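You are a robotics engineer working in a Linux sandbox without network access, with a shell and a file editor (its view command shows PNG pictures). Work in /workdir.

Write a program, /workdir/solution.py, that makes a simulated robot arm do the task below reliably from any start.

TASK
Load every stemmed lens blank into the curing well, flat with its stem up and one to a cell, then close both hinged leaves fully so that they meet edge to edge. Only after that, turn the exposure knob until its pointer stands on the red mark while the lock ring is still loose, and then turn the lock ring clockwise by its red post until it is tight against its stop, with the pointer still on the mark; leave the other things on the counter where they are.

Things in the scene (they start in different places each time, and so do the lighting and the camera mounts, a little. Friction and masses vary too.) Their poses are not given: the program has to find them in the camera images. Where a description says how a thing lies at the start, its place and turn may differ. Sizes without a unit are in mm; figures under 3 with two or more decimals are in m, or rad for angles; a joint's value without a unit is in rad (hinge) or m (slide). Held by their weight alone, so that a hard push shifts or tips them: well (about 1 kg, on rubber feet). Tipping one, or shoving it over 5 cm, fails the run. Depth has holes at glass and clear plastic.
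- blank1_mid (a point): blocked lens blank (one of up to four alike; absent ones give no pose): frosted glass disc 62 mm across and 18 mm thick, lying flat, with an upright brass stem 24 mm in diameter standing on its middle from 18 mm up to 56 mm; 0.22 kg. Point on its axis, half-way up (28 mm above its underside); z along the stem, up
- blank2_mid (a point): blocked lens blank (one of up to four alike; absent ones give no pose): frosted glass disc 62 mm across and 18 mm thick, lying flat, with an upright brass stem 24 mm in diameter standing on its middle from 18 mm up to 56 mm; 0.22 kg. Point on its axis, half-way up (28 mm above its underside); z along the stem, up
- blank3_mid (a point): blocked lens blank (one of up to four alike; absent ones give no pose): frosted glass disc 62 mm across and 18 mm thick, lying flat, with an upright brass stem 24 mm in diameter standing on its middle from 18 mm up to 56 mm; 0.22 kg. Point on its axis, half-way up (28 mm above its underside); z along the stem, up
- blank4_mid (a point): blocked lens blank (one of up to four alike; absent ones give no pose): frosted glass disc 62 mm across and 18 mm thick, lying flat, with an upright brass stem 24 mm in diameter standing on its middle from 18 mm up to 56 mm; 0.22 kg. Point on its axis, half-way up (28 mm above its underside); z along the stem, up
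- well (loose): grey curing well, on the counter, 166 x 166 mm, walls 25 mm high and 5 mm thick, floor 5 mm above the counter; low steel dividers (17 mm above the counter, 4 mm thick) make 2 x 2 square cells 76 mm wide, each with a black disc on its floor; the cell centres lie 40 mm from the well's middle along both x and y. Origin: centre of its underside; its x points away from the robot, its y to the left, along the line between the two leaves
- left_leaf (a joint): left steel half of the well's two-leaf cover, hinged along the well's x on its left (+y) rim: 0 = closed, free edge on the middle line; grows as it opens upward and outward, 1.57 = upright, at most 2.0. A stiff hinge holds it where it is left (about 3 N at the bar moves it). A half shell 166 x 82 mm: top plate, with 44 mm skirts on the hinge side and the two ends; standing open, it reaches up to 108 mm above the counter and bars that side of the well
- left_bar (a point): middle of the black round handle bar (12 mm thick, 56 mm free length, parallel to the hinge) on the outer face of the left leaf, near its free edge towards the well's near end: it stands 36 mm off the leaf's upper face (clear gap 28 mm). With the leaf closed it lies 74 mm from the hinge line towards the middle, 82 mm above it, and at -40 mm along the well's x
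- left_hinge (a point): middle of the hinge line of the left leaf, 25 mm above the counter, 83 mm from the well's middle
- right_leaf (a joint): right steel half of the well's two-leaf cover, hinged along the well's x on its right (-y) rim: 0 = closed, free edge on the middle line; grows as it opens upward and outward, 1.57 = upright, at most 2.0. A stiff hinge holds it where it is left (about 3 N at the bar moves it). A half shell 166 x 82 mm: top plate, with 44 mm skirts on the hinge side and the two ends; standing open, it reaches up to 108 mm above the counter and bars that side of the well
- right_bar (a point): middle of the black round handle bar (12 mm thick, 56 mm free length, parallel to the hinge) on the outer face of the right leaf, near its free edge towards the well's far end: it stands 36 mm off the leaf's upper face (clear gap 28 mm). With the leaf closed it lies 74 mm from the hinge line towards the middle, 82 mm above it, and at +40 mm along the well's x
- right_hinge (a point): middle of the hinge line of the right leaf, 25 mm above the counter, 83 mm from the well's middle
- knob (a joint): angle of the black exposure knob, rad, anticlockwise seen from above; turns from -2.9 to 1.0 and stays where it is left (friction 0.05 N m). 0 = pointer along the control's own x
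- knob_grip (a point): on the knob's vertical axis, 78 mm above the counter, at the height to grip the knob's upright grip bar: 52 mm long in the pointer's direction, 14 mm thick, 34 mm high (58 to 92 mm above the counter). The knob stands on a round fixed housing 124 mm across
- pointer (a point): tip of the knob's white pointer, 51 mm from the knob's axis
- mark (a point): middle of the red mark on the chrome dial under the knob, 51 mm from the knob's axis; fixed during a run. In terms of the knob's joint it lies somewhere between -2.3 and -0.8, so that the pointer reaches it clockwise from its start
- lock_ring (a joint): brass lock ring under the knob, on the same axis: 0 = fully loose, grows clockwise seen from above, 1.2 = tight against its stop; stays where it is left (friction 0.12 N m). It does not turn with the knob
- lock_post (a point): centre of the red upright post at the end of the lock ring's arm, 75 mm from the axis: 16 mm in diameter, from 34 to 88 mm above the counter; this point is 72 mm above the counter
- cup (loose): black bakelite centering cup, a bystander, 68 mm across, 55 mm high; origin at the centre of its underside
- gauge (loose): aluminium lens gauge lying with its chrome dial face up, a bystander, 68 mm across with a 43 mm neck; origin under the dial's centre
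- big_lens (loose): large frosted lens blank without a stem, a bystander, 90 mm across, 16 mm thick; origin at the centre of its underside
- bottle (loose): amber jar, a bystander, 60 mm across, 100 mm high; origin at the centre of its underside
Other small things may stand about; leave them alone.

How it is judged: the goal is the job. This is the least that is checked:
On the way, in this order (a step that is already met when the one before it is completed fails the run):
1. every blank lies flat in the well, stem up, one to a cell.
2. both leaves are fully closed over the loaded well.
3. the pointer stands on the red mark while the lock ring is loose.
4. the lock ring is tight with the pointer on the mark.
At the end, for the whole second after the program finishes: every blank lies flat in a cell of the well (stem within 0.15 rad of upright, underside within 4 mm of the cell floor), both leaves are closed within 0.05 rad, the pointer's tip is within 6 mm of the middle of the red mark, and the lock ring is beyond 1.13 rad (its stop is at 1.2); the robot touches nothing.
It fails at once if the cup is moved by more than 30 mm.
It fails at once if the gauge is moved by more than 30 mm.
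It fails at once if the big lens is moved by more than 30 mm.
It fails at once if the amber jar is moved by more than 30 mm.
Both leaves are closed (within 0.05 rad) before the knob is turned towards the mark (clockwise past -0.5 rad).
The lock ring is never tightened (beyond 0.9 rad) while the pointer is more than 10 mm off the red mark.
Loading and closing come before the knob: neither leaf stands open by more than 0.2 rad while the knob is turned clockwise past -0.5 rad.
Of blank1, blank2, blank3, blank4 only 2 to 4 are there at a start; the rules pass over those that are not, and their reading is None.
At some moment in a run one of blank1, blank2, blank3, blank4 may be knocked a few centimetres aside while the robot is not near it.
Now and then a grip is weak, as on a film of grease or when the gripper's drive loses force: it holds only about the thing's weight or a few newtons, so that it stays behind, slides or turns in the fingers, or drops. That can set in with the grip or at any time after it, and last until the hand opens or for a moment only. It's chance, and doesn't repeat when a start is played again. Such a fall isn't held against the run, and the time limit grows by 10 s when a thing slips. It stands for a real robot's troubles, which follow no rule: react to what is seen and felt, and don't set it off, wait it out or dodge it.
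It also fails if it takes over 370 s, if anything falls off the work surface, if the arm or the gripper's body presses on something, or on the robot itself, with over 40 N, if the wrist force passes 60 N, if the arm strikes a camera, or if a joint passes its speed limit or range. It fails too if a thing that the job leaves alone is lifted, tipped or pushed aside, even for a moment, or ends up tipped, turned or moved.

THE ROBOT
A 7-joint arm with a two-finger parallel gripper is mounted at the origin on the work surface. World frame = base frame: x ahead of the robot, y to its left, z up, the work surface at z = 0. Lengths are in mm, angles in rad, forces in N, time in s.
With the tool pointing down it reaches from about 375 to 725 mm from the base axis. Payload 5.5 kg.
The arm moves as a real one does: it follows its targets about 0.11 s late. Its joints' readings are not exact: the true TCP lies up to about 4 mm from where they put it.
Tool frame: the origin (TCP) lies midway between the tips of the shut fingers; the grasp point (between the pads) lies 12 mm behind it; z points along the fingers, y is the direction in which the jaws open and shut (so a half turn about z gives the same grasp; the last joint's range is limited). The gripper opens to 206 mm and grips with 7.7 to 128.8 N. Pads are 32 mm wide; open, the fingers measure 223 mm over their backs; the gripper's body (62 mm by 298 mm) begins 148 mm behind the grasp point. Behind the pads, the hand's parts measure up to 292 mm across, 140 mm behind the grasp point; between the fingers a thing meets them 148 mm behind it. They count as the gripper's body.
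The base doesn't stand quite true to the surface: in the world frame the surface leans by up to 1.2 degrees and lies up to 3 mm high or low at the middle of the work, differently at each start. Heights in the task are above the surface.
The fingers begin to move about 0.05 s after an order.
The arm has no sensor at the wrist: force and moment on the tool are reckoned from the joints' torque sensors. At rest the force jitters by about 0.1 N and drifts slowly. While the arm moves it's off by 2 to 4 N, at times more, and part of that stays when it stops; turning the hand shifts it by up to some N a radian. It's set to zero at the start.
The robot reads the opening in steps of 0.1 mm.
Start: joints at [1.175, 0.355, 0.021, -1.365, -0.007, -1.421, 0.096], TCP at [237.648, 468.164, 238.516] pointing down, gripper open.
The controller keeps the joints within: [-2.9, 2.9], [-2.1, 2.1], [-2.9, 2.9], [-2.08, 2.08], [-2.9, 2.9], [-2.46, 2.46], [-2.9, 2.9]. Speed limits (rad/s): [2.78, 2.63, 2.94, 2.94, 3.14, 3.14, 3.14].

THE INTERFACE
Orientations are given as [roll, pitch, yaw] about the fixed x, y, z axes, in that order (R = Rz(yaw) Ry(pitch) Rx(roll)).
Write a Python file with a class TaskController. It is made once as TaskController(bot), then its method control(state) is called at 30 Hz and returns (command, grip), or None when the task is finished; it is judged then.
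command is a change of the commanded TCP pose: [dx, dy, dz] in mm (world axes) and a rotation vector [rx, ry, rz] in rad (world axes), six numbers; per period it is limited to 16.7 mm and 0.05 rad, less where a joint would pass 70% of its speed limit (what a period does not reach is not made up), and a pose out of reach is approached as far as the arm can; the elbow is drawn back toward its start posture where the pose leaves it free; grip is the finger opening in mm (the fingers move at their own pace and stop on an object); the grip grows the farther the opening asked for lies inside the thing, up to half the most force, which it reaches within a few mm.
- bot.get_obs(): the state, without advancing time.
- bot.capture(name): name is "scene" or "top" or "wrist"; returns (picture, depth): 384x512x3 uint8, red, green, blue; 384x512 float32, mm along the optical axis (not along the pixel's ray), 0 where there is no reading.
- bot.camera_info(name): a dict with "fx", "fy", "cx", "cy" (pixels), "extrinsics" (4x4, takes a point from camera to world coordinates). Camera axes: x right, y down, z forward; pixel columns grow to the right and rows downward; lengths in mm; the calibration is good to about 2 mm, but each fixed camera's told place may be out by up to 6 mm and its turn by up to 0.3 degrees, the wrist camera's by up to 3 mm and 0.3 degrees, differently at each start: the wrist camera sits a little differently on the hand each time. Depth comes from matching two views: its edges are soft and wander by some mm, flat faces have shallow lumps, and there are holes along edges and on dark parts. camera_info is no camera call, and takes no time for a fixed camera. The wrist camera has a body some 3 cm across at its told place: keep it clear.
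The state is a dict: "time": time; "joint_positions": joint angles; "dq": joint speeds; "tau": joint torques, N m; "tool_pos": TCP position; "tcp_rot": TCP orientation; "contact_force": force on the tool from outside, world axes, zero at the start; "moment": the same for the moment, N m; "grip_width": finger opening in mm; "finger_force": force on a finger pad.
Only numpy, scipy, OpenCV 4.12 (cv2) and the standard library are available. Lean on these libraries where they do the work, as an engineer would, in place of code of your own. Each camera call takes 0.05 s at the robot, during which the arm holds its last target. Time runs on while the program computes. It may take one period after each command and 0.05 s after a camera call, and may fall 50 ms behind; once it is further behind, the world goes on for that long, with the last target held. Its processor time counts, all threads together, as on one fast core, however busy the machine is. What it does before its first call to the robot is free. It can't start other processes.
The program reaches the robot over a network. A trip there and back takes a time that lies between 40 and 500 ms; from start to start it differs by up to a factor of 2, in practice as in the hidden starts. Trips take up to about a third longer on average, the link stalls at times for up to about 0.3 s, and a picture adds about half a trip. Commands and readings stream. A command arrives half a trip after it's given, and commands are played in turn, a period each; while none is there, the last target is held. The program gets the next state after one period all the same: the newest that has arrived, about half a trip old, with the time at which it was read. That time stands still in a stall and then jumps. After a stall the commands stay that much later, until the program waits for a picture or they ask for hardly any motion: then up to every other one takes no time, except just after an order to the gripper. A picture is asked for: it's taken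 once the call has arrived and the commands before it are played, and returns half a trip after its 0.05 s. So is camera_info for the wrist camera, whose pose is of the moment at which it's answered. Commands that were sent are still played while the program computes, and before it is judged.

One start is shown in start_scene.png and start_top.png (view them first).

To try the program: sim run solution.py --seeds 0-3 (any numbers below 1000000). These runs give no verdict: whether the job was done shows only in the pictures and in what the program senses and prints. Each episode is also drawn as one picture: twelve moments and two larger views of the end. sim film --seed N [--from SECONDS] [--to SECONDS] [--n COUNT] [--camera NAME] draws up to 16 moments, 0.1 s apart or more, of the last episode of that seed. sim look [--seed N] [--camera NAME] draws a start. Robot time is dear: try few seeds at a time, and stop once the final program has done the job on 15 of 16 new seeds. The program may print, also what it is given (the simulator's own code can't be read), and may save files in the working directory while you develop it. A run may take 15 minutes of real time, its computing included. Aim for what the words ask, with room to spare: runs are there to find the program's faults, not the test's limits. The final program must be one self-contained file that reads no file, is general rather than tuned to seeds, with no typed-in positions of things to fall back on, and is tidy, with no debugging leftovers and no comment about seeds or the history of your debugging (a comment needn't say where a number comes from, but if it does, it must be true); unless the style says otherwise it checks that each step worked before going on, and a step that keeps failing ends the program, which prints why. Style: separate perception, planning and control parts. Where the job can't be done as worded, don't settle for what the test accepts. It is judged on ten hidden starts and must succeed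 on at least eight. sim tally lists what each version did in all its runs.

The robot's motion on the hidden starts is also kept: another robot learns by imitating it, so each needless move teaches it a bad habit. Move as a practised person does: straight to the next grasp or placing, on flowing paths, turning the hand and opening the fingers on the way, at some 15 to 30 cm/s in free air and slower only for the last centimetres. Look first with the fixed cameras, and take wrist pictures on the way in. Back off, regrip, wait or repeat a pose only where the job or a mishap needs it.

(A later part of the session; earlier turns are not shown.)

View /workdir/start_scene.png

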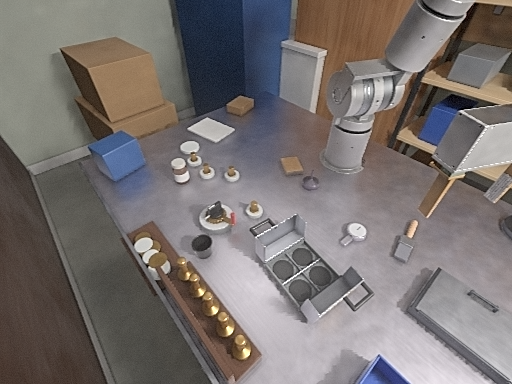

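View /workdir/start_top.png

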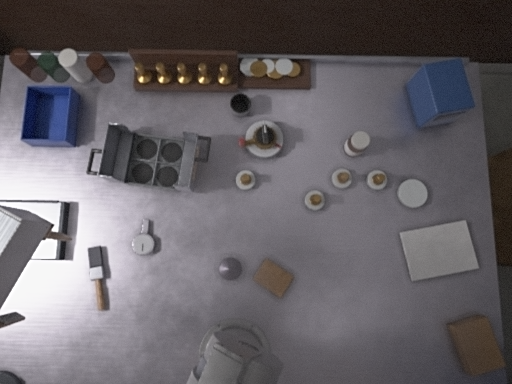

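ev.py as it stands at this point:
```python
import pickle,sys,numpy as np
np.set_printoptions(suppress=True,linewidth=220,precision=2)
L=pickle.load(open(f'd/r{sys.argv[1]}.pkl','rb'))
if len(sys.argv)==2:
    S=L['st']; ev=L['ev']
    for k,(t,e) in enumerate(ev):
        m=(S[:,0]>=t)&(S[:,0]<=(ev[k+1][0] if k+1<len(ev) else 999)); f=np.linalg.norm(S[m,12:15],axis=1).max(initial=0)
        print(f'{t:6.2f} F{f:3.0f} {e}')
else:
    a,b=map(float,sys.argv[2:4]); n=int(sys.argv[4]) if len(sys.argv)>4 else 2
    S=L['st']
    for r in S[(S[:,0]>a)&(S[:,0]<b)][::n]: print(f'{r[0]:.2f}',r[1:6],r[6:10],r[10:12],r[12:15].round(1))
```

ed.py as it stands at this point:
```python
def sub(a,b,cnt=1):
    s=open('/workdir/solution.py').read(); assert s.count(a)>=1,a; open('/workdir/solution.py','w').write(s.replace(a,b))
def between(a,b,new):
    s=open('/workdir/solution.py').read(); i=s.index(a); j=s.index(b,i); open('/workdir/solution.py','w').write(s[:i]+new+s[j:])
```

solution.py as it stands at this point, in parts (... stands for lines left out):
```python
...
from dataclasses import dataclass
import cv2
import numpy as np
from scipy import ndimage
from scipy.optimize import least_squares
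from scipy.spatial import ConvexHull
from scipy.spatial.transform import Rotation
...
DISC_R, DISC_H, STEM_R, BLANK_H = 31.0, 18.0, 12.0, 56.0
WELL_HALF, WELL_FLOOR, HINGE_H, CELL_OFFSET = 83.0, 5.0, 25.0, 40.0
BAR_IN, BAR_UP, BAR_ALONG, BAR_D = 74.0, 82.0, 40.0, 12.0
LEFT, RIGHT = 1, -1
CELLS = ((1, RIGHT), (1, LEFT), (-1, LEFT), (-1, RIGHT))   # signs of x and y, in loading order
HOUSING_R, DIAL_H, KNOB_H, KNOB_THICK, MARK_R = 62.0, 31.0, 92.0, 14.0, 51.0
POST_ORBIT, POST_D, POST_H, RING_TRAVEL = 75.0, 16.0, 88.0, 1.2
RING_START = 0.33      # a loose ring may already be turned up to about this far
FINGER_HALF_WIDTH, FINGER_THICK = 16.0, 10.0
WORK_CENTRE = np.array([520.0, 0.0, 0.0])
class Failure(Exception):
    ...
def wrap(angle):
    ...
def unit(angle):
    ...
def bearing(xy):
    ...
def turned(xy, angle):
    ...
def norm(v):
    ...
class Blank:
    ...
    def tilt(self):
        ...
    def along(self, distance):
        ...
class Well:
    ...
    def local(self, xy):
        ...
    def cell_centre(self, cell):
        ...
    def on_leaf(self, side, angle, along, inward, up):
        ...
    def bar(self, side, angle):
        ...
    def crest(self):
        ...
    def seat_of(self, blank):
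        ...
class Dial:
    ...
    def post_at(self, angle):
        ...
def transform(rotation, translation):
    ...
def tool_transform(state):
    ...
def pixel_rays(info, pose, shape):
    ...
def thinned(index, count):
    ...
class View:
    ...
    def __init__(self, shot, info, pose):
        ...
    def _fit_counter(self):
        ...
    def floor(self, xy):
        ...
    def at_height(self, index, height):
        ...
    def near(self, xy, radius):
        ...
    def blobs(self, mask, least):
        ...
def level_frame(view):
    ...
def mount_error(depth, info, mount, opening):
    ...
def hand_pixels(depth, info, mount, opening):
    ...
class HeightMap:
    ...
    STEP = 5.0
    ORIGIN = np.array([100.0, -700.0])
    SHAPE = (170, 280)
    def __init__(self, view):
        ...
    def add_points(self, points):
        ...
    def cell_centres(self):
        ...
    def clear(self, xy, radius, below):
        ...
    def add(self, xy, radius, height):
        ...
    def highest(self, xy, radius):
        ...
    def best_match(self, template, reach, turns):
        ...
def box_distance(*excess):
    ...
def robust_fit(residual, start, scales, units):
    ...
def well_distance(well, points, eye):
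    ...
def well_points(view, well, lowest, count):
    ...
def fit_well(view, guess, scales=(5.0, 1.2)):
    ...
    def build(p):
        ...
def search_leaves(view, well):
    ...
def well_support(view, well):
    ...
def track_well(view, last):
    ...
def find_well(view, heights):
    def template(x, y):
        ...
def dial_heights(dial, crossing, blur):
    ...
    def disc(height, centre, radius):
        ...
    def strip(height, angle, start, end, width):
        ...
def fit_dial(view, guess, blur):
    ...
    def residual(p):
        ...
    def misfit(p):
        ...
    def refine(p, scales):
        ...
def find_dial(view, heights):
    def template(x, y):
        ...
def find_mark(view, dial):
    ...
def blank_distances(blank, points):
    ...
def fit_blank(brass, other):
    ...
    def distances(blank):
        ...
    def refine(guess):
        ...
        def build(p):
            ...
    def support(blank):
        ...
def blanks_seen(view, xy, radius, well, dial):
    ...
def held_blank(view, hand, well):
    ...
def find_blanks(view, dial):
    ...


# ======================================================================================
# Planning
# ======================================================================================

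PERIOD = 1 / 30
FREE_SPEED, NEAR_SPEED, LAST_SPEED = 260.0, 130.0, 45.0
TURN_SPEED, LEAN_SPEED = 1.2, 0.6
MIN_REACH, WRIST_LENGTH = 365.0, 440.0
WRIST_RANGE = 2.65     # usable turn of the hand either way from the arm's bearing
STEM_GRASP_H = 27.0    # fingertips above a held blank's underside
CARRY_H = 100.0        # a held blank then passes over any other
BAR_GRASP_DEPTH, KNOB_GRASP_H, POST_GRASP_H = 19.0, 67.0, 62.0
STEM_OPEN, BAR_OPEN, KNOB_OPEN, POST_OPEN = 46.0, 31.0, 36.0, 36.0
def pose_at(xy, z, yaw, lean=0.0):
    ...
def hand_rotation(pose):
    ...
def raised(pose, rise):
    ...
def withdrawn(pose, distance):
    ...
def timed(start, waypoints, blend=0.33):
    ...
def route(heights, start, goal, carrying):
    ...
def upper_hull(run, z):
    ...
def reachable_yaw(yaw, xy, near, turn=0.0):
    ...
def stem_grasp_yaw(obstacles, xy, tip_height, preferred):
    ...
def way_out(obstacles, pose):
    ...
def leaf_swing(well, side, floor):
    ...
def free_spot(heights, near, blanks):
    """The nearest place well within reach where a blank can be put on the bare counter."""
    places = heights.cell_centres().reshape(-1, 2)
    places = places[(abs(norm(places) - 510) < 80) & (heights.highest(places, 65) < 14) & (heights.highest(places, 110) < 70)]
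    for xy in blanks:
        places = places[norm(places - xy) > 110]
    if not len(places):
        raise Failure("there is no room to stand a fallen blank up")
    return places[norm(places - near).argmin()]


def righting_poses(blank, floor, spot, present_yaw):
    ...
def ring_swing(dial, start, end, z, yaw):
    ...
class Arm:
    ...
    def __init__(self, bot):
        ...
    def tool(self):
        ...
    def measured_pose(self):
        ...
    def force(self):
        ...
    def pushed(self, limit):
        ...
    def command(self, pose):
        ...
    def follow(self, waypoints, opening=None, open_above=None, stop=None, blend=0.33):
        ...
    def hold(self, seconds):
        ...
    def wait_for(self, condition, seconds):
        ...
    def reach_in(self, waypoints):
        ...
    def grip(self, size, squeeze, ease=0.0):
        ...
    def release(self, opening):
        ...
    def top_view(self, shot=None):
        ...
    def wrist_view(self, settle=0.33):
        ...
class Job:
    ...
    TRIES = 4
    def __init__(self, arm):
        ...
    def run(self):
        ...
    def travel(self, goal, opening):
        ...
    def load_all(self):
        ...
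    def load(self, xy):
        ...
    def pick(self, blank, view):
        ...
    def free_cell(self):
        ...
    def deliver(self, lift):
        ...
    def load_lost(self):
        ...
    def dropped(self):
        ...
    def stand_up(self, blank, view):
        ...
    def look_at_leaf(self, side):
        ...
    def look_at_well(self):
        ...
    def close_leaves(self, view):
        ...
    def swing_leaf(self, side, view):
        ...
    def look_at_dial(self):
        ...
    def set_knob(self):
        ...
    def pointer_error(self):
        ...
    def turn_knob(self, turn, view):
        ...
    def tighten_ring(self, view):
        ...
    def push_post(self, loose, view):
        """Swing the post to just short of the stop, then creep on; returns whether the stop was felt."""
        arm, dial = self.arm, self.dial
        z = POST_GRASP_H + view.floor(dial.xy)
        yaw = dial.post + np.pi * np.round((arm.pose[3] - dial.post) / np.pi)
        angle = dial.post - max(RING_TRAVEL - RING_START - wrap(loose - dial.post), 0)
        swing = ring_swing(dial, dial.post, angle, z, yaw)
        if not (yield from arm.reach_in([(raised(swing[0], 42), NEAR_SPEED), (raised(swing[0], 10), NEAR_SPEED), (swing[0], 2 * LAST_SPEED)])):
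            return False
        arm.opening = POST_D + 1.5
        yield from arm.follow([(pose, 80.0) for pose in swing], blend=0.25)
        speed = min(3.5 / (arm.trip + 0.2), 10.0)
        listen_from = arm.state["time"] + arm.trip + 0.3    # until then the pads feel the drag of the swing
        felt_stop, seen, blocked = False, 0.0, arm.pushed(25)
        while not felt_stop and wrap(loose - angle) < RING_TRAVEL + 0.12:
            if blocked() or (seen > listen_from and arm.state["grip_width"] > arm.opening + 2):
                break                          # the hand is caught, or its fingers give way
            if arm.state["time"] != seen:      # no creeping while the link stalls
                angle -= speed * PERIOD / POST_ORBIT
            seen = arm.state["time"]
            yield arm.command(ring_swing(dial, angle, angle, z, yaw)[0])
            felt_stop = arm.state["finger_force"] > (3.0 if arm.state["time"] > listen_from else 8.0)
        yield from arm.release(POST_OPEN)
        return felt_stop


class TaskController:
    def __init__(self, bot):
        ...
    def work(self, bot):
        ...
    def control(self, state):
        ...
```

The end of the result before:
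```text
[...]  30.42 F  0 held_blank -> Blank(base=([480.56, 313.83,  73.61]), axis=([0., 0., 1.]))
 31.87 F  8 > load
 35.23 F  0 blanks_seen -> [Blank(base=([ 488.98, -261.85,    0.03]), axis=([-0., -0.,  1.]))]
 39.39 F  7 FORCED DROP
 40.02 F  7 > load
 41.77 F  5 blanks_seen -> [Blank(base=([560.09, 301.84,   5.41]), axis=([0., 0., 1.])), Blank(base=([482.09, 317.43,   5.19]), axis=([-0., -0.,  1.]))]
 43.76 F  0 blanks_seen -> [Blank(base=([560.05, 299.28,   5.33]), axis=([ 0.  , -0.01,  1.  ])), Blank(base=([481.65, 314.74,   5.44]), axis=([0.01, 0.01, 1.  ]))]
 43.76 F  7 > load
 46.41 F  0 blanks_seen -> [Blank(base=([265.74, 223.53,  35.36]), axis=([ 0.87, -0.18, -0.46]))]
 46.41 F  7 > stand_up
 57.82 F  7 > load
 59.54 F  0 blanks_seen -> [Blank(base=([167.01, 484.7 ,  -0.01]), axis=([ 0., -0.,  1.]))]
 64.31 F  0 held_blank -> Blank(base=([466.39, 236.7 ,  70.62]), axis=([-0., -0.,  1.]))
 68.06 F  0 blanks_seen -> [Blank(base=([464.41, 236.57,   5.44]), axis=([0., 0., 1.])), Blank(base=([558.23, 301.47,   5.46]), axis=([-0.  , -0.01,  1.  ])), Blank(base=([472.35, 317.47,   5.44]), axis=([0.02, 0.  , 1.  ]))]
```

```bash
cd /workdir; t=$(python3 ev.py 0 | grep '> push_post' | awk '{print $1}'); python3 ev.py 0 $(python3 -c "print($t+3.3,$t+5.6)") 2
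```

```text
91.86 [568.9   -4.1   63.34  -1.9   17.5 ] [566.26  -3.21  63.6   -1.86] [17.55  0.86] [-4.2 -8.8  1. ]
91.93 [569.52  -4.31  63.34  -1.91  17.5 ] [566.97  -3.4   63.6   -1.87] [17.55  0.85] [-4.7 -8.8  0.3]
92.00 [570.13  -4.53  63.34  -1.92  17.5 ] [567.61  -3.59  63.6   -1.88] [17.55  0.85] [-4.3 -8.3  0.4]
92.07 [570.74  -4.76  63.34  -1.93  17.5 ] [568.22  -3.77  63.59  -1.89] [17.55  0.85] [-3.7 -8.   0.5]
92.13 [571.35  -4.98  63.34  -1.93  17.5 ] [568.85  -3.97  63.58  -1.9 ] [17.55  0.84] [-3.9 -7.8  0.1]
92.13 [571.35  -4.98  63.34  -1.93  17.5 ] [568.85  -3.97  63.58  -1.9 ] [17.55  0.84] [-3.9 -7.8  0.1]
92.13 [571.35  -4.98  63.34  -1.93  17.5 ] [568.85  -3.97  63.58  -1.9 ] [17.55  0.84] [-3.9 -7.8  0.1]
92.13 [571.35  -4.98  63.34  -1.93  17.5 ] [568.85  -3.97  63.58  -1.9 ] [17.55  0.84] [-3.9 -7.8  0.1]
92.40 [571.96  -5.22  63.34  -1.94  17.5 ] [570.82  -4.6   63.55  -1.92] [17.55  0.84] [-3.7 -7.   0.1]
92.47 [572.56  -5.46  63.34  -1.95  17.5 ] [570.81  -4.6   63.55  -1.92] [17.55  0.76] [-3.7 -7.1 -0.2]
92.53 [573.17  -5.7   63.34  -1.96  17.5 ] [570.79  -4.6   63.56  -1.92] [17.55  0.41] [-3.  -7.5 -0.5]
92.60 [573.77  -5.95  63.34  -1.97  17.5 ] [570.77  -4.74  63.56  -1.93] [17.55  0.91] [-3.8 -6.3 -1. ]
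92.67 [574.37  -6.21  63.34  -1.98  17.5 ] [571.07  -4.81  63.52  -1.93] [17.55  0.86] [-4.1 -7.2  0. ]
92.73 [574.96  -6.47  63.34  -1.99  17.5 ] [571.4   -4.9   63.35  -1.93] [17.55  0.8 ] [-4.3 -7.9  0.5]
92.80 [575.56  -6.74  63.34  -2.    17.5 ] [571.66  -4.93  63.12  -1.93] [17.55  0.78] [-4.2 -8.3  0.5]
92.87 [576.15  -7.01  63.34  -2.    17.5 ] [571.86  -4.97  62.93  -1.94] [17.55  0.79] [-4.1 -8.3  0.6]
92.93 [576.74  -7.28  63.34  -2.01  17.5 ] [571.99  -5.11  62.81  -1.95] [17.55  0.86] [-4.2 -7.5  0.5]
93.00 [577.32  -7.56  63.34  -2.02  17.5 ] [572.11  -5.31  62.92  -1.96] [17.55  0.86] [-4.3 -7.7 -2.2]
93.07 [577.91  -7.85  63.34  -2.03  17.5 ] [572.69  -5.65  63.36  -1.96] [17.55  0.85] [-4.5 -8.1 -2.9]
93.13 [578.49  -8.14  63.34  -2.04  17.5 ] [573.77  -6.04  63.92  -1.97] [17.55  0.83] [-4.4 -8.4 -2.8]
93.20 [579.07  -8.44  63.34  -2.05  17.5 ] [574.8   -6.35  64.21  -1.98] [17.55  0.8 ] [-3.9 -8.8 -3.2]
93.27 [579.65  -8.74  63.34  -2.06  17.5 ] [575.52  -6.64  64.16  -1.99] [17.55  0.8 ] [-4.1 -8.6 -1.2]
93.33 [580.22  -9.05  63.34  -2.07  17.5 ] [576.12  -6.89  64.01  -2.  ] [17.55  0.8 ] [-4.6 -8.5 -0. ]
93.40 [580.79  -9.36  63.34  -2.07  17.5 ] [576.7   -7.11  63.88  -2.01] [17.55  0.8 ] [-5.  -8.3 -0.2]
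93.46 [581.36  -9.67  63.34  -2.08  17.5 ] [577.16  -7.31  63.78  -2.01] [17.55  0.81] [-5.3 -8.   0.1]
93.53 [581.93  -9.99  63.34  -2.09  17.5 ] [577.44  -7.48  63.67  -2.02] [17.55  2.32] [-7.9 -6.8  3.9]
93.60 [582.21 -10.16  63.34  -2.1   36.  ] [577.46  -7.55  63.56  -2.03] [17.55  3.86] [-10.7  -5.5   6.2]
93.67 [582.21 -10.16  63.34  -2.1   36.  ] [577.48  -7.63  63.51  -2.04] [17.55  5.09] [-13.4  -4.9   8.8]
93.73 [582.21 -10.16  63.34  -2.1   36.  ] [577.5   -7.71  63.47  -2.05] [17.66  6.35] [-15.4  -3.8  10.9]
93.80 [582.21 -10.16  63.52  -2.1   36.  ] [577.51  -7.79  63.42  -2.06] [17.66  7.64] [-17.4  -2.7  13.4]
93.87 [582.21 -10.16  64.68  -2.1   36.  ] [577.54  -7.86  63.37  -2.07] [17.66  8.95] [-19.8  -1.3  16. ]
93.93 [582.21 -10.16  67.8   -2.1   36.  ] [577.54  -7.93  63.32  -2.08] [17.76 10.25] [-22.5  -0.5  18.6]
94.00 [582.21 -10.16  73.34  -2.1   36.  ] [577.56  -8.    63.28  -2.08] [17.76 11.56] [-24.7   0.6  20.8]
94.07 [582.21 -10.16  80.86  -2.1   36.  ] [578.17  -8.48  63.32  -2.09] [20.76  0.  ] [-1.7 -9.1  0. ]
94.13 [582.21 -10.16  89.34  -2.1   36.  ] [579.14  -9.97  63.58  -2.09] [31.24  0.  ] [-3.5 -9.3  0.2]
```

```bash
cd /workdir; python3 - <<'E'
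from ed import *
between("        speed = min(3.5","        yield from arm.release(POST_OPEN)",'''        listen_from = arm.state["time"] + arm.trip + 0.3    # until then the pads feel the drag of the swing
        felt_stop, blocked = False, arm.pushed(25)
        for _ in range(int(12 / PERIOD)):
            lead = (arm.pose[:2] - arm.measured_pose()[:2]) @ unit(angle - np.pi / 2)
            if lead < 4.0:     # however late the link is, this bounds the push on the stop
                angle -= CREEP_SPEED * PERIOD / POST_ORBIT
            yield arm.command(ring_swing(dial, angle, angle, z, yaw)[0])
            listening = arm.state["time"] > listen_from
            felt_stop = arm.state["finger_force"] > (3.0 if listening else 8.0)
            giving_way = listening and arm.state["grip_width"] > arm.opening + 2
            if felt_stop or giving_way or blocked() or wrap(loose - angle) > RING_TRAVEL + 0.12:
                break
''')
sub("FREE_SPEED, NEAR_SPEED, LAST_SPEED = 260.0, 130.0, 45.0","FREE_SPEED, NEAR_SPEED, LAST_SPEED, CREEP_SPEED = 260.0, 130.0, 45.0, 11.0")
sub("    places = places[(abs(norm(places) - 510) < 80) & (heights.highest(places, 65) < 14) & (heights.highest(places, 110) < 70)]","    places = places[(abs(norm(places) - 510) < 80) & (norm(places - WORK_CENTRE[:2]) < 400)]\n    places = places[(heights.highest(places, 60) < 16) & (heights.highest(places, 100) < 70)]")
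E
sed -n '/^# Planning/,$p' solution.py; awk 'length>125' solution.py | wc -l
```

```text
# Planning
# ======================================================================================

PERIOD = 1 / 30
FREE_SPEED, NEAR_SPEED, LAST_SPEED, CREEP_SPEED = 260.0, 130.0, 45.0, 11.0
TURN_SPEED, LEAN_SPEED = 1.2, 0.6
MIN_REACH, WRIST_LENGTH = 365.0, 440.0
WRIST_RANGE = 2.65     # usable turn of the hand either way from the arm's bearing
STEM_GRASP_H = 27.0    # fingertips above a held blank's underside
CARRY_H = 100.0        # a held blank then passes over any other
BAR_GRASP_DEPTH, KNOB_GRASP_H, POST_GRASP_H = 19.0, 67.0, 62.0
STEM_OPEN, BAR_OPEN, KNOB_OPEN, POST_OPEN = 46.0, 31.0, 36.0, 36.0


def pose_at(xy, z, yaw, lean=0.0):
    return np.r_[xy, z, yaw, lean]


def hand_rotation(pose):
    return Rotation.from_euler("xyz", [np.pi, pose[4], pose[3]])


def raised(pose, rise):
    return pose + [0, 0, rise, 0, 0]


def withdrawn(pose, distance):
    """The pose moved back along the fingers."""
    return pose - np.r_[hand_rotation(pose).apply([0, 0, distance]), 0, 0]


def timed(start, waypoints, blend=0.33):
    """One pose per period along (pose, speed) waypoints, with corners, start and stop rounded off."""
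    poses = np.array([start] + [pose for pose, _ in waypoints])
    steps = np.diff(poses, axis=0)
    durations = np.maximum(norm(steps[:, :3]) / [speed for _, speed in waypoints], norm(steps[:, 3:] / [TURN_SPEED, LEAN_SPEED]))
    times = np.r_[0, np.cumsum(durations + 1e-6)]
    window = np.hanning(int(blend * 1.4 / PERIOD) + 2)[1:-1]
    clock = PERIOD * np.arange(2 - len(window), np.ceil(times[-1] / PERIOD) + len(window))
    return np.column_stack([np.convolve(np.interp(clock, times, column), window / window.sum(), "valid")
                            for column in poses.T])


def route(heights, start, goal, carrying):
    """Waypoints of a smooth path that clears everything; a load goes around things rather than over."""
    radius, clearance, lowest = (50, STEM_GRASP_H + 24, CARRY_H) if carrying else (45, 22, 80.0)
    chord = goal[:2] - start[:2]
    across = turned(chord, np.pi / 2) / max(norm(chord), 1.0)
    bows = np.arange(-240, 241, 40) if norm(chord) > 100 else [0]
    controls = np.array([[start[:2], start[:2] + chord / 3 + a * across, goal[:2] - chord * lead + b * across, goal[:2]]
                         for a in bows for b in bows for lead in (1 / 3, 0.0)])
    u = np.linspace(0, 1, 41)[:, None]
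    curves = np.hstack([(1 - u) ** 3, 3 * u * (1 - u) ** 2, 3 * u ** 2 * (1 - u), u ** 3]) @ controls
    steps = norm(np.diff(curves, axis=1))
    needed = np.maximum(heights.highest(curves, radius) + clearance, lowest)
    cost = steps.sum(axis=1) + 1.5 * np.maximum(needed.max(axis=1), goal[2])
    cost += 50 * np.maximum(min(MIN_REACH, norm(start[:2]), norm(goal[:2])) - norm(curves).min(axis=1), 0)
    cost += 50 * np.maximum(norm(curves).max(axis=1) - max(700, norm(start[:2]), norm(goal[:2])), 0)
    if carrying:
        cost += (steps * np.maximum(heights.highest(curves, DISC_R)[:, 1:] - 12, 0)).sum(axis=1) / 50
    best = cost.argmin()
    curve, needed, run = curves[best], needed[best], np.r_[0, np.cumsum(steps[best])]

    share = run / max(run[-1], 1e-6)
    needed[0], needed[-1] = max(needed[0], start[2]), max(needed[-1], goal[2])
    z = upper_hull(run, (needed[None] - 1.2 * abs(run[:, None] - run[None])).max(axis=1))
    yaw = start[3] + share * (goal[3] - start[3])
    lift = [(pose_at(start[:2], min(start[2] + 25, z[0]), start[3]), NEAR_SPEED)]
    return lift + [(pose_at(*point), FREE_SPEED) for point in zip(curve, z, yaw)] + [(goal, FREE_SPEED)]


def upper_hull(run, z):
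    """The lowest profile without dips that lies on or above z."""
    if run[-1] < 1:
        return np.full_like(z, z.max())
    corners = np.r_[np.c_[run, z], [[0, -1], [run[-1], -1]]]
    top = np.sort([k for k in ConvexHull(corners).vertices if k < len(run)])
    return np.interp(run, run[top], z[top])


def reachable_yaw(yaw, xy, near, turn=0.0):
    """The half-turn twin of a grasp that is nearest to a yaw and leaves the wrist room for a turn."""
    twins = yaw + np.pi * np.arange(-3, 4)
    excess = np.maximum(np.maximum(abs(twins - bearing(xy)), abs(twins + turn - bearing(xy))) - WRIST_RANGE, 0)
    return twins[np.argmin(abs(twins - near) + 100 * excess)]


def stem_grasp_yaw(obstacles, xy, tip_height, preferred):
    """The yaw nearest to the preferred one at which the open fingers have room around a stem."""
    offset = obstacles[(obstacles[:, 2] > tip_height - 4) & (obstacles[:, 2] < 135), :2] - xy
    offset = offset[(norm(offset) > 26) & (norm(offset) < 70)]
    if len(offset) < 8:
        return preferred
    turns = np.linspace(-np.pi / 2, np.pi / 2, 19)
    room = []
    for turn in turns:
        x, y = abs(turned(offset, -preferred - turn)).T
        room.append(np.partition(box_distance(x - FINGER_HALF_WIDTH, y - STEM_OPEN / 2 - FINGER_THICK), 5)[5])
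    return preferred + turns[np.argmax(np.minimum(room, 14) - 2 * abs(turns))]


def way_out(obstacles, pose):
    """Waypoints that take a grasped blank clear of anything tall beside or above its rim."""
    offset = obstacles[obstacles[:, 2] > 45, :2] - pose[:2]
    offset = offset[(norm(offset) > 26) & (norm(offset) < DISC_R + 11)]
    if len(offset) < 10:
        return []
    shift = -(DISC_R + 15 - norm(offset).min()) * unit(bearing(offset.mean(axis=0)))
    return [(raised(pose, 20), NEAR_SPEED), (pose_at(pose[:2] + shift, pose[2] + 28, pose[3]), NEAR_SPEED)]


def leaf_swing(well, side, floor):
    """Waypoints that take a leaf's bar from where it stands to a little past shut.

    The pads slide up the bar while it rises and down it once it is over the hinge, so that their
    friction helps the leaf along."""
    angles = np.linspace(well.leaf[side], -0.03, 30)
    slide = np.interp(angles, [-0.03, 1.0, 1.2, max(angles[0], 1.3)], [0, 6, 6, 1])
    bars = [well.bar(side, angle) for angle in angles]
    return [(pose_at(bar[:2], bar[2] + floor - BAR_GRASP_DEPTH + rise, well.yaw), 150.0 if angle > 0.07 else LAST_SPEED)
            for bar, rise, angle in zip(bars, slide - slide[0], angles)]


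def free_spot(heights, near, blanks):
    """The nearest place well within reach where a blank can be put on the bare counter."""
    places = heights.cell_centres().reshape(-1, 2)
    places = places[(abs(norm(places) - 510) < 80) & (norm(places - WORK_CENTRE[:2]) < 400)]
    places = places[(heights.highest(places, 60) < 16) & (heights.highest(places, 100) < 70)]
    for xy in blanks:
        places = places[norm(places - xy) > 110]
    if not len(places):
        raise Failure("there is no room to stand a fallen blank up")
    return places[norm(places - near).argmin()]


def righting_poses(blank, floor, spot, present_yaw):
    """Grasp across a fallen blank's stem, and the pose that sets it on its rim, steep enough to drop flat."""
    heading = bearing(blank.axis)
    lean = next((a for a in (0.46, 0.35) if norm(blank.base[:2] + WRIST_LENGTH * np.sin(a) * unit(heading)) > MIN_REACH), 0.25)
    yaw = reachable_yaw(heading, blank.base, present_yaw)
    sense = np.sign(np.cos(yaw - heading))
    fingers = np.r_[-np.sin(lean) * unit(heading), -np.cos(lean)]
    stem = blank.along(42 + 30 * (0.46 - lean))
    depth = min(9, (stem[2] - FINGER_HALF_WIDTH * np.sin(lean) - 5) / np.cos(lean))
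    grasp = np.r_[stem + depth * fingers + [0, 0, floor], yaw, sense * lean]

    tilt = 0.78
    sideways = reachable_yaw(bearing(spot) + np.pi / 2, spot, yaw)
    put = pose_at(spot, 0, sideways, sense * (lean + tilt - blank.tilt))
    base = (hand_rotation(put) * hand_rotation(grasp).inv()).apply(blank.base + [0, 0, floor] - grasp[:3])
    put[:3] = np.r_[spot, floor + DISC_R * np.sin(tilt) + 10] - base
    return grasp, put


def ring_swing(dial, start, end, z, yaw):
    """Hand poses that follow the post clockwise, with the jaws closing along its way."""
    angles = np.linspace(start, end, 25)
    lowest = bearing(dial.xy) - WRIST_RANGE
    return [pose_at(dial.post_at(a), z, max(yaw + a - dial.post, lowest)) for a in angles]


# ======================================================================================
# Control
# ======================================================================================

class Arm:
    """Streams hand poses to the robot and takes pictures.  Moves are generators of commands."""

    def __init__(self, bot):
        self.bot = bot
        self.state = bot.get_obs()
        self.top_info = bot.camera_info("top")
        self.first_shot = bot.capture("top")
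        self.frame = level_frame(View(self.first_shot, self.top_info, np.array(self.top_info["extrinsics"])))

        asked = bot.get_obs()["time"]
        self.wrist_info = bot.camera_info("wrist")
        self.state = bot.get_obs()
        self.trip = np.clip(self.state["time"] - asked, 0.05, 0.6)
        self.mount = np.linalg.inv(tool_transform(self.state)) @ np.array(self.wrist_info["extrinsics"])
        self.mount_checked = False

        self.pose = self.measured_pose()
        self.ordered = tool_transform(self.state)
        self.opening = self.state["grip_width"]

    def tool(self):
        return np.linalg.inv(self.frame) @ tool_transform(self.state)

    def measured_pose(self):
        tool = self.tool()
        return np.r_[tool[:3, 3], bearing(tool[:2, 0]), -np.arcsin(tool[2, 0])]

    def force(self):
        return np.array(self.state["contact_force"]) @ self.frame[:3, :3]

    def pushed(self, limit):
        """A test for whether the force on the hand has changed by more than the limit since now."""
        before = self.force()
        return lambda: norm(self.force() - before) > limit

    def command(self, pose):
        target = self.frame @ transform(hand_rotation(pose).as_matrix(), pose[:3])
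        turn = Rotation.from_matrix(target[:3, :3] @ self.ordered[:3, :3].T).as_rotvec()
        step = np.r_[target[:3, 3] - self.ordered[:3, 3], turn]
        self.pose, self.ordered = np.array(pose, float), target
        return step, self.opening

    def follow(self, waypoints, opening=None, open_above=None, stop=None, blend=0.33):
        """Move through the waypoints; returns False if `stop` cut the move short.

        The fingers go to `opening` on the way, once the hand is above `open_above`."""
        for pose in timed(self.pose, waypoints, blend):
            if opening is not None and (open_above is None or pose[2] > open_above):
                self.opening = opening
            if stop is not None and stop():
                return False
            yield self.command(pose)
        if opening is not None:
            self.opening = opening
        return True

    def hold(self, seconds):
        for _ in range(int(round(seconds / PERIOD))):
            yield self.command(self.pose)

    def wait_for(self, condition, seconds):
        for _ in range(int((seconds + 2 * self.trip) / PERIOD)):
            if condition():
                return True
            yield self.command(self.pose)
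        return condition()

    def reach_in(self, waypoints):
        """Move in among things; backs out and returns False if the hand meets something."""
        start = self.pose
        if (yield from self.follow(waypoints, stop=self.pushed(18))):
            return True
        yield from self.follow([(raised(self.pose, start[2] - self.pose[2]), NEAR_SPEED)])
        return False

    def grip(self, size, squeeze, ease=0.0):
        """Close on a thing of known size; returns whether the fingers feel it.

        Meanwhile the hand eases up by `ease`, so that its settling does not press the thing down."""
        travel = self.opening - size
        self.opening = size - squeeze
        if ease:
            yield from self.follow([(raised(self.pose, ease), LAST_SPEED)], blend=0.15)
        return (yield from self.wait_for(
            lambda: self.state["grip_width"] < size + 0.6 and self.state["finger_force"] > 0.6, 0.5 + travel / 200))

    def release(self, opening):
        self.opening = opening
        yield from self.hold(0.17)

    def top_view(self, shot=None):
        pose = np.linalg.inv(self.frame) @ np.array(self.top_info["extrinsics"])
        return View(shot or self.bot.capture("top"), self.top_info, pose)

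    def wrist_view(self, settle=0.33):
        """A wrist picture from rest, with the hand's own pixels taken out."""
        yield from self.hold(settle)
        shot = self.bot.capture("wrist")
        self.state = self.bot.get_obs()
        yield from self.wait_for(lambda: norm(self.state["dq"]) < 0.06, 0.5)    # a stalled link gives an old state
        measured = self.measured_pose()
        measured[3] = self.pose[3] + wrap(measured[3] - self.pose[3])
        if norm(measured[:3] - self.pose[:3]) > 7 or abs(measured[3] - self.pose[3]) > 0.05:
            self.pose, self.ordered = measured, tool_transform(self.state)   # the arm fell short of its orders
        width = self.state["grip_width"]
        if not self.mount_checked:
            self.mount[:3, 3] -= mount_error(shot[1], self.wrist_info, self.mount, width)
            self.mount_checked = True
        view = View(shot, self.wrist_info, self.tool() @ self.mount)
        view.valid &= ~hand_pixels(shot[1], self.wrist_info, self.mount, width)
        return view


class Job:
    """The task's steps in order, each checked before the next."""
    TRIES = 4

    def __init__(self, arm):
        self.arm = arm
        view = arm.top_view(arm.first_shot)
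        self.heights = HeightMap(view)
        self.well = find_well(view, self.heights)
        self.dial = find_dial(view, self.heights)
        self.waiting = find_blanks(view, self.dial)
        self.count = len(self.waiting)
        self.filled = set()
        self.bare = []      # places where a close look showed no blank
        self.mark = None
        self.standing = view.points[view.solid & (view.points[:, 2] > 20)]
        for xy in self.waiting:
            self.heights.clear(xy, DISC_R + 8, below=BLANK_H + 12)
        self.heights.add_points(self.well.crest())     # overhead depth blurs thin parts down
        self.heights.add(self.dial.xy, 26, KNOB_H)
        self.heights.add(self.dial.post_at(self.dial.post), POST_D / 2, POST_H)

    def run(self):
        view = yield from self.load_all()
        yield from self.close_leaves(view)
        view = yield from self.set_knob()
        swung = yield from self.tighten_ring(view)
        print(f"done: {len(self.filled)} blanks seated, leaves at {self.well.leaf[LEFT]:.3f} and "
              f"{self.well.leaf[RIGHT]:.3f} rad, pointer {abs(self.pointer_error()) * MARK_R:.1f} mm from the mark, "
              f"ring turned {swung:.2f} rad to its stop")

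    def travel(self, goal, opening):
        """Take the empty hand to a pose, lifted if need be to clear what stands there."""
        goal = raised(goal, max(self.heights.highest(goal[None, :2], 45)[0] + 22 - goal[2], 0))
        yield from self.arm.follow(route(self.heights, self.arm.pose, goal, carrying=False), opening, open_above=80)

    # ---- loading ----

    def load_all(self):
        """Load until the well is seen to hold every blank; returns the view from above the left bar."""
        for _ in range(self.TRIES):
            for _ in range(3 * self.TRIES):
                if self.waiting:
                    self.waiting.sort(key=lambda xy: norm(xy - self.arm.pose[:2]))
                    yield from self.load(self.waiting.pop(0))
            view = yield from self.look_at_leaf(LEFT)
            blanks = blanks_seen(view, self.well.xy, 170, self.well, self.dial)
            self.filled = {self.well.seat_of(blank) for blank in blanks} - {None}
            self.waiting = [blank.base[:2] for blank in blanks if self.well.seat_of(blank) is None]
            if len(self.filled) < len(CELLS):
                known = [blank.along(37)[:2] for blank in blanks]
                known += self.bare if len(self.filled) >= self.count else []
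                self.waiting += [xy for xy in find_blanks(self.arm.top_view(), self.dial)
                                 if all(norm(xy - other) > 30 for other in known)]
            if not self.waiting and len(self.filled) >= max(self.count, 1):
                return view
        raise Failure(f"only {len(self.filled)} of {self.count} blanks could be loaded")

    def load(self, xy):
        """Take the blank last seen at xy to a free cell; after a mishap it is waiting again."""
        arm = self.arm
        yaw = stem_grasp_yaw(self.standing, xy, STEM_GRASP_H, (bearing(xy) + self.well.yaw) / 2)
        short = np.clip(norm(xy) - 335, 0, 40)     # from here the fingers do not hide the blank
        height = max(95, self.heights.highest(xy[None], 45)[0] + 15)
        yield from self.travel(pose_at(xy - short * unit(yaw), height, yaw), STEM_OPEN)
        view = yield from arm.wrist_view(settle=0.2)
        blanks = blanks_seen(view, xy, 130, self.well, self.dial)
        self.filled |= {self.well.seat_of(blank) for blank in blanks} - {None}
        blanks = [blank for blank in blanks if self.well.seat_of(blank) is None]
        if not blanks:
            self.bare.append(xy)
            return
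        blank = min(blanks, key=lambda b: norm(b.base[:2] - xy))
        for k, other in enumerate(self.waiting):
            if norm(other - blank.base[:2]) < 25:
                self.waiting[k] = xy
        if blank.tilt > 0.7:
            yield from self.stand_up(blank, view)
        elif not (yield from self.pick(blank, view)):
            self.waiting.append(blank.base[:2])
        else:
            yield from self.deliver(way_out(view.points[view.valid & view.solid], arm.pose))

    def pick(self, blank, view):
        arm = self.arm
        tip = blank.along(STEM_GRASP_H + 12) - [0, 0, 12 - 10 * np.sin(blank.tilt)]
        if blank.tilt > 0.08:      # close across the tilt, so as not to lever the blank against its support
            yaw = reachable_yaw(bearing(blank.axis), tip, arm.pose[3])
        else:
            yaw = stem_grasp_yaw(view.points[view.valid & view.solid], tip[:2], tip[2], arm.pose[3])
        grasp = pose_at(tip[:2], tip[2] + view.floor(tip[:2]) - 1, yaw)
        room = view.points[view.near(tip[:2], 55) & view.solid, 2].max(initial=0) + 14
        above = pose_at(tip[:2], min(max(room, tip[2] + 40), arm.pose[2]), yaw)
        if not (yield from arm.reach_in([(above, NEAR_SPEED), (raised(grasp, 10), NEAR_SPEED), (grasp, LAST_SPEED)])):
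            return False
        if (yield from arm.grip(2 * STEM_R, squeeze=0.6, ease=2.5)):
            return True
        yield from arm.release(STEM_OPEN)
        return False

    def free_cell(self):
        """The next cell to fill: far ones first, but no more of them than the blanks need."""
        free = [cell for cell in CELLS if cell not in self.filled]
        if not free:
            raise Failure("no cell is free for the blank in the hand")
        return free[max(len(free) - len(self.waiting) - 1, 0)]

    def deliver(self, lift):
        """Carry the held blank to a cell and set it down."""
        arm = self.arm
        cell = self.free_cell()
        hover = pose_at(self.well.cell_centre(cell), CARRY_H, self.well.yaw)
        path = lift + route(self.heights, lift[-1][0] if lift else arm.pose, hover, carrying=True)
        if not (yield from arm.follow(path, stop=self.load_lost)):
            return self.dropped()
        for _ in range(self.TRIES):
            view = yield from arm.wrist_view()
            hand = arm.measured_pose()
            if self.load_lost():
                return self.dropped()
            as_grasped = Blank(hand[:3] - [0, 0, STEM_GRASP_H + view.floor(hand[:2])], np.array([0.0, 0.0, 1.0]))
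            blank = held_blank(view, hand, self.well) or as_grasped
            view.valid &= np.minimum(*blank_distances(blank, view.points)) > 6
            self.well = track_well(view, self.well)
            lowest = blank.base[2] - DISC_R * np.sin(blank.tilt)
            seat = pose_at(hand[:2] + self.well.cell_centre(cell) - blank.along(3)[:2],
                           hand[2] + WELL_FLOOR + 1.2 - lowest, arm.pose[3])
            above = raised(seat, min(40, arm.pose[2] - seat[2]))
            if (yield from arm.reach_in([(above, NEAR_SPEED), (raised(seat, 14), NEAR_SPEED), (seat, LAST_SPEED)])):
                yield from arm.hold(0.07)
                yield from arm.release(STEM_OPEN - 6)
                self.filled.add(cell)
                return
        raise Failure("a blank does not go into its cell")

    def load_lost(self):
        state = self.arm.state
        return state["finger_force"] < 0.3 and state["grip_width"] < self.arm.opening + 0.3

    def dropped(self):
        """Note where the blank left the fingers, to look for it there."""
        print("a blank slipped out of the fingers")
        self.arm.opening = STEM_OPEN
        self.waiting.append(self.arm.measured_pose()[:2])

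    def stand_up(self, blank, view):
        """Stand a blank that lies on its side on the counter, to be picked up from there."""
        arm = self.arm
        spot = free_spot(self.heights, blank.base[:2], self.waiting)
        grasp, put = righting_poses(blank, view.floor(blank.base[:2]), spot, arm.pose[3])
        clear = max(self.heights.highest(np.linspace(grasp[:2], put[:2], 20), 70).max(), BLANK_H) + 60
        yield from arm.follow([(withdrawn(grasp, max(arm.pose[2] - grasp[2], 80)), NEAR_SPEED)])
        yield from arm.hold(arm.trip + 0.2)
        if norm(arm.measured_pose()[:3] - arm.pose[:3]) > 7:
            raise Failure("a fallen blank lies where the hand cannot reach its stem")
        held = yield from arm.reach_in([(withdrawn(grasp, 50), 2 * LAST_SPEED), (withdrawn(grasp, 8), LAST_SPEED),
                                        (grasp, LAST_SPEED / 2)])
        held = held and (yield from arm.grip(2 * STEM_R, squeeze=0.7, ease=1.0))
        if held:
            yield from arm.follow([(raised(grasp, clear - grasp[2]), NEAR_SPEED), (raised(put, clear - put[2]), FREE_SPEED),
                                   (raised(put, 20), NEAR_SPEED)])
            yield from arm.follow([(put, LAST_SPEED / 2)], stop=arm.pushed(8))
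        yield from arm.release(STEM_OPEN)
        self.waiting.append(spot if held else blank.base[:2])
        away = raised(withdrawn(arm.pose, 25), 35)
        yield from arm.follow([(away, NEAR_SPEED), (pose_at(away[:2], max(clear, away[2]), away[3]), NEAR_SPEED)])

    # ---- the leaves ----

    def look_at_leaf(self, side):
        """Look from above a leaf's bar; from the far bar, a little short of it, to see the whole well."""
        bar = self.well.bar(side, self.well.leaf[side])
        short = BAR_ALONG * unit(self.well.yaw) if side == RIGHT else 0
        yield from self.travel(pose_at(bar[:2] - short, 135, self.well.yaw), BAR_OPEN)
        return (yield from self.look_at_well())

    def look_at_well(self):
        view = yield from self.arm.wrist_view()
        self.well = track_well(view, self.well)
        return view

    def close_leaves(self, view):
        """Shut both leaves, starting from a view taken above the left bar."""
        side = LEFT
        for _ in range(2 * self.TRIES):
            yield from self.swing_leaf(side, view)
            self.heights.add(self.well.xy, WELL_HALF, HINGE_H + BAR_UP + BAR_D / 2)
            if self.well.leaf[-side] > 0.1:
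                view = yield from self.look_at_leaf(-side)
            else:
                yield from self.arm.follow([(pose_at(self.arm.pose[:2], 135, self.arm.pose[3]), NEAR_SPEED)])
                view = yield from self.look_at_well()
            ajar = [s for s in (-side, side) if self.well.leaf[s] > 0.028]
            if not ajar:
                return
            side = ajar[0]
        raise Failure("the leaves do not close")

    def swing_leaf(self, side, view):
        arm = self.arm
        (grasp, _), *swing = leaf_swing(self.well, side, view.floor(self.well.xy))
        above = pose_at(grasp[:2], min(max(grasp[2] + 45, 122), arm.pose[2]), grasp[3])
        if not (yield from arm.reach_in([(above, NEAR_SPEED), (grasp, 2 * LAST_SPEED)])):
            return
        arm.opening = BAR_D + 0.5     # a loose hold lets the bar turn, so that the light well stays put
        yield from arm.hold(0.1)
        yield from arm.follow(swing, blend=0.2, stop=arm.pushed(30))
        yield from arm.hold(0.15)
        yield from arm.release(BAR_OPEN)

    # ---- the knob and the lock ring ----

    def look_at_dial(self):
        view = yield from self.arm.wrist_view()
        self.dial = fit_dial(view, self.dial, blur=2.0)
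        return view

    def set_knob(self):
        """Turn the pointer onto the mark; returns the view from above the post that confirms it."""
        arm = self.arm
        for attempt in range(self.TRIES):
            yaw = reachable_yaw(self.dial.pointer, self.dial.xy, arm.pose[3], turn=-1.5) + attempt * 0.6
            yield from self.travel(pose_at(self.dial.xy - 62 * unit(yaw), 125, yaw), KNOB_OPEN)
            view = yield from self.look_at_dial()
            self.mark = find_mark(view, self.dial)
            if self.mark is not None:
                break
        else:
            raise Failure("the red mark was not found")

        for _ in range(self.TRIES):
            yield from self.turn_knob(self.pointer_error(), view)
            yaw = reachable_yaw(self.dial.post, self.dial.xy, arm.pose[3], turn=-RING_TRAVEL / 2)
            hover = pose_at(self.dial.post_at(self.dial.post), 118, yaw)
            yield from arm.follow([(pose_at(arm.pose[:2], 108, arm.pose[3]), NEAR_SPEED), (hover, FREE_SPEED)], POST_OPEN)
            view = yield from self.look_at_dial()
            if abs(self.pointer_error()) < 0.055:
                return view
        raise Failure("the pointer does not stay on the mark")

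    def pointer_error(self):
        """The turn that brings the pointer to the mark, the way round that the knob can go."""
        return -((self.dial.pointer - self.mark + 1.0) % (2 * np.pi) - 1.0)

    def turn_knob(self, turn, view):
        """The arm is stiff and the knob is fixed, so the jaws keep some play until the turn is made."""
        arm = self.arm
        yaw = reachable_yaw(self.dial.pointer, self.dial.xy, arm.pose[3], turn)
        grasp = pose_at(self.dial.xy, KNOB_GRASP_H + view.floor(self.dial.xy), yaw)
        if not (yield from arm.reach_in([(raised(grasp, 42), NEAR_SPEED), (raised(grasp, 10), NEAR_SPEED), (grasp, 2 * LAST_SPEED)])):
            return
        arm.opening = KNOB_THICK + 2.5
        if (yield from arm.follow([(grasp + [0, 0, 0, turn, 0], NEAR_SPEED)], stop=arm.pushed(35))):
            # Give way to where the knob has drawn the hand; the flat pads then square its grip bar.
            centred = pose_at(arm.measured_pose()[:2], grasp[2] + 1, arm.pose[3])
            yield from arm.follow([(centred, LAST_SPEED)], KNOB_THICK - 0.15, blend=0.15)
            yield from arm.hold(0.15)
        yield from arm.release(KNOB_OPEN)

    def tighten_ring(self, view):
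        """Turn the ring against its stop; returns how far it went."""
        arm = self.arm
        loose = self.dial.post
        for _ in range(self.TRIES):
            felt_stop = yield from self.push_post(loose, view)
            yield from arm.follow([(pose_at(arm.pose[:2], 125, arm.pose[3]), NEAR_SPEED)])
            view = yield from self.look_at_dial()
            if abs(self.pointer_error()) > 0.1:
                raise Failure("the pointer left the mark while the ring was tightened")
            swung = wrap(loose - self.dial.post)
            if felt_stop and swung > RING_TRAVEL - RING_START - 0.1:
                return swung
        raise Failure("the lock ring does not reach its stop")

    def push_post(self, loose, view):
        """Swing the post to just short of the stop, then creep on; returns whether the stop was felt."""
        arm, dial = self.arm, self.dial
        z = POST_GRASP_H + view.floor(dial.xy)
        yaw = dial.post + np.pi * np.round((arm.pose[3] - dial.post) / np.pi)
        angle = dial.post - max(RING_TRAVEL - RING_START - wrap(loose - dial.post), 0)
        swing = ring_swing(dial, dial.post, angle, z, yaw)
        if not (yield from arm.reach_in([(raised(swing[0], 42), NEAR_SPEED), (raised(swing[0], 10), NEAR_SPEED), (swing[0], 2 * LAST_SPEED)])):
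            return False
        arm.opening = POST_D + 1.5
        yield from arm.follow([(pose, 80.0) for pose in swing], blend=0.25)
        listen_from = arm.state["time"] + arm.trip + 0.3    # until then the pads feel the drag of the swing
        felt_stop, blocked = False, arm.pushed(25)
        for _ in range(int(12 / PERIOD)):
            lead = (arm.pose[:2] - arm.measured_pose()[:2]) @ unit(angle - np.pi / 2)
            if lead < 4.0:     # however late the link is, this bounds the push on the stop
                angle -= CREEP_SPEED * PERIOD / POST_ORBIT
            yield arm.command(ring_swing(dial, angle, angle, z, yaw)[0])
            listening = arm.state["time"] > listen_from
            felt_stop = arm.state["finger_force"] > (3.0 if listening else 8.0)
            giving_way = listening and arm.state["grip_width"] > arm.opening + 2
            if felt_stop or giving_way or blocked() or wrap(loose - angle) > RING_TRAVEL + 0.12:
                break
        yield from arm.release(POST_OPEN)
        return felt_stop


class TaskController:
    def __init__(self, bot):
        self.arm = None
        self.steps = self.work(bot)

    def work(self, bot):
        try:
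            self.arm = Arm(bot)
            yield from Job(self.arm).run()
        except Failure as reason:
            print(f"stopped: {reason}")

    def control(self, state):
        if self.arm is not None:
            self.arm.state = state
        return next(self.steps, None)
5
```

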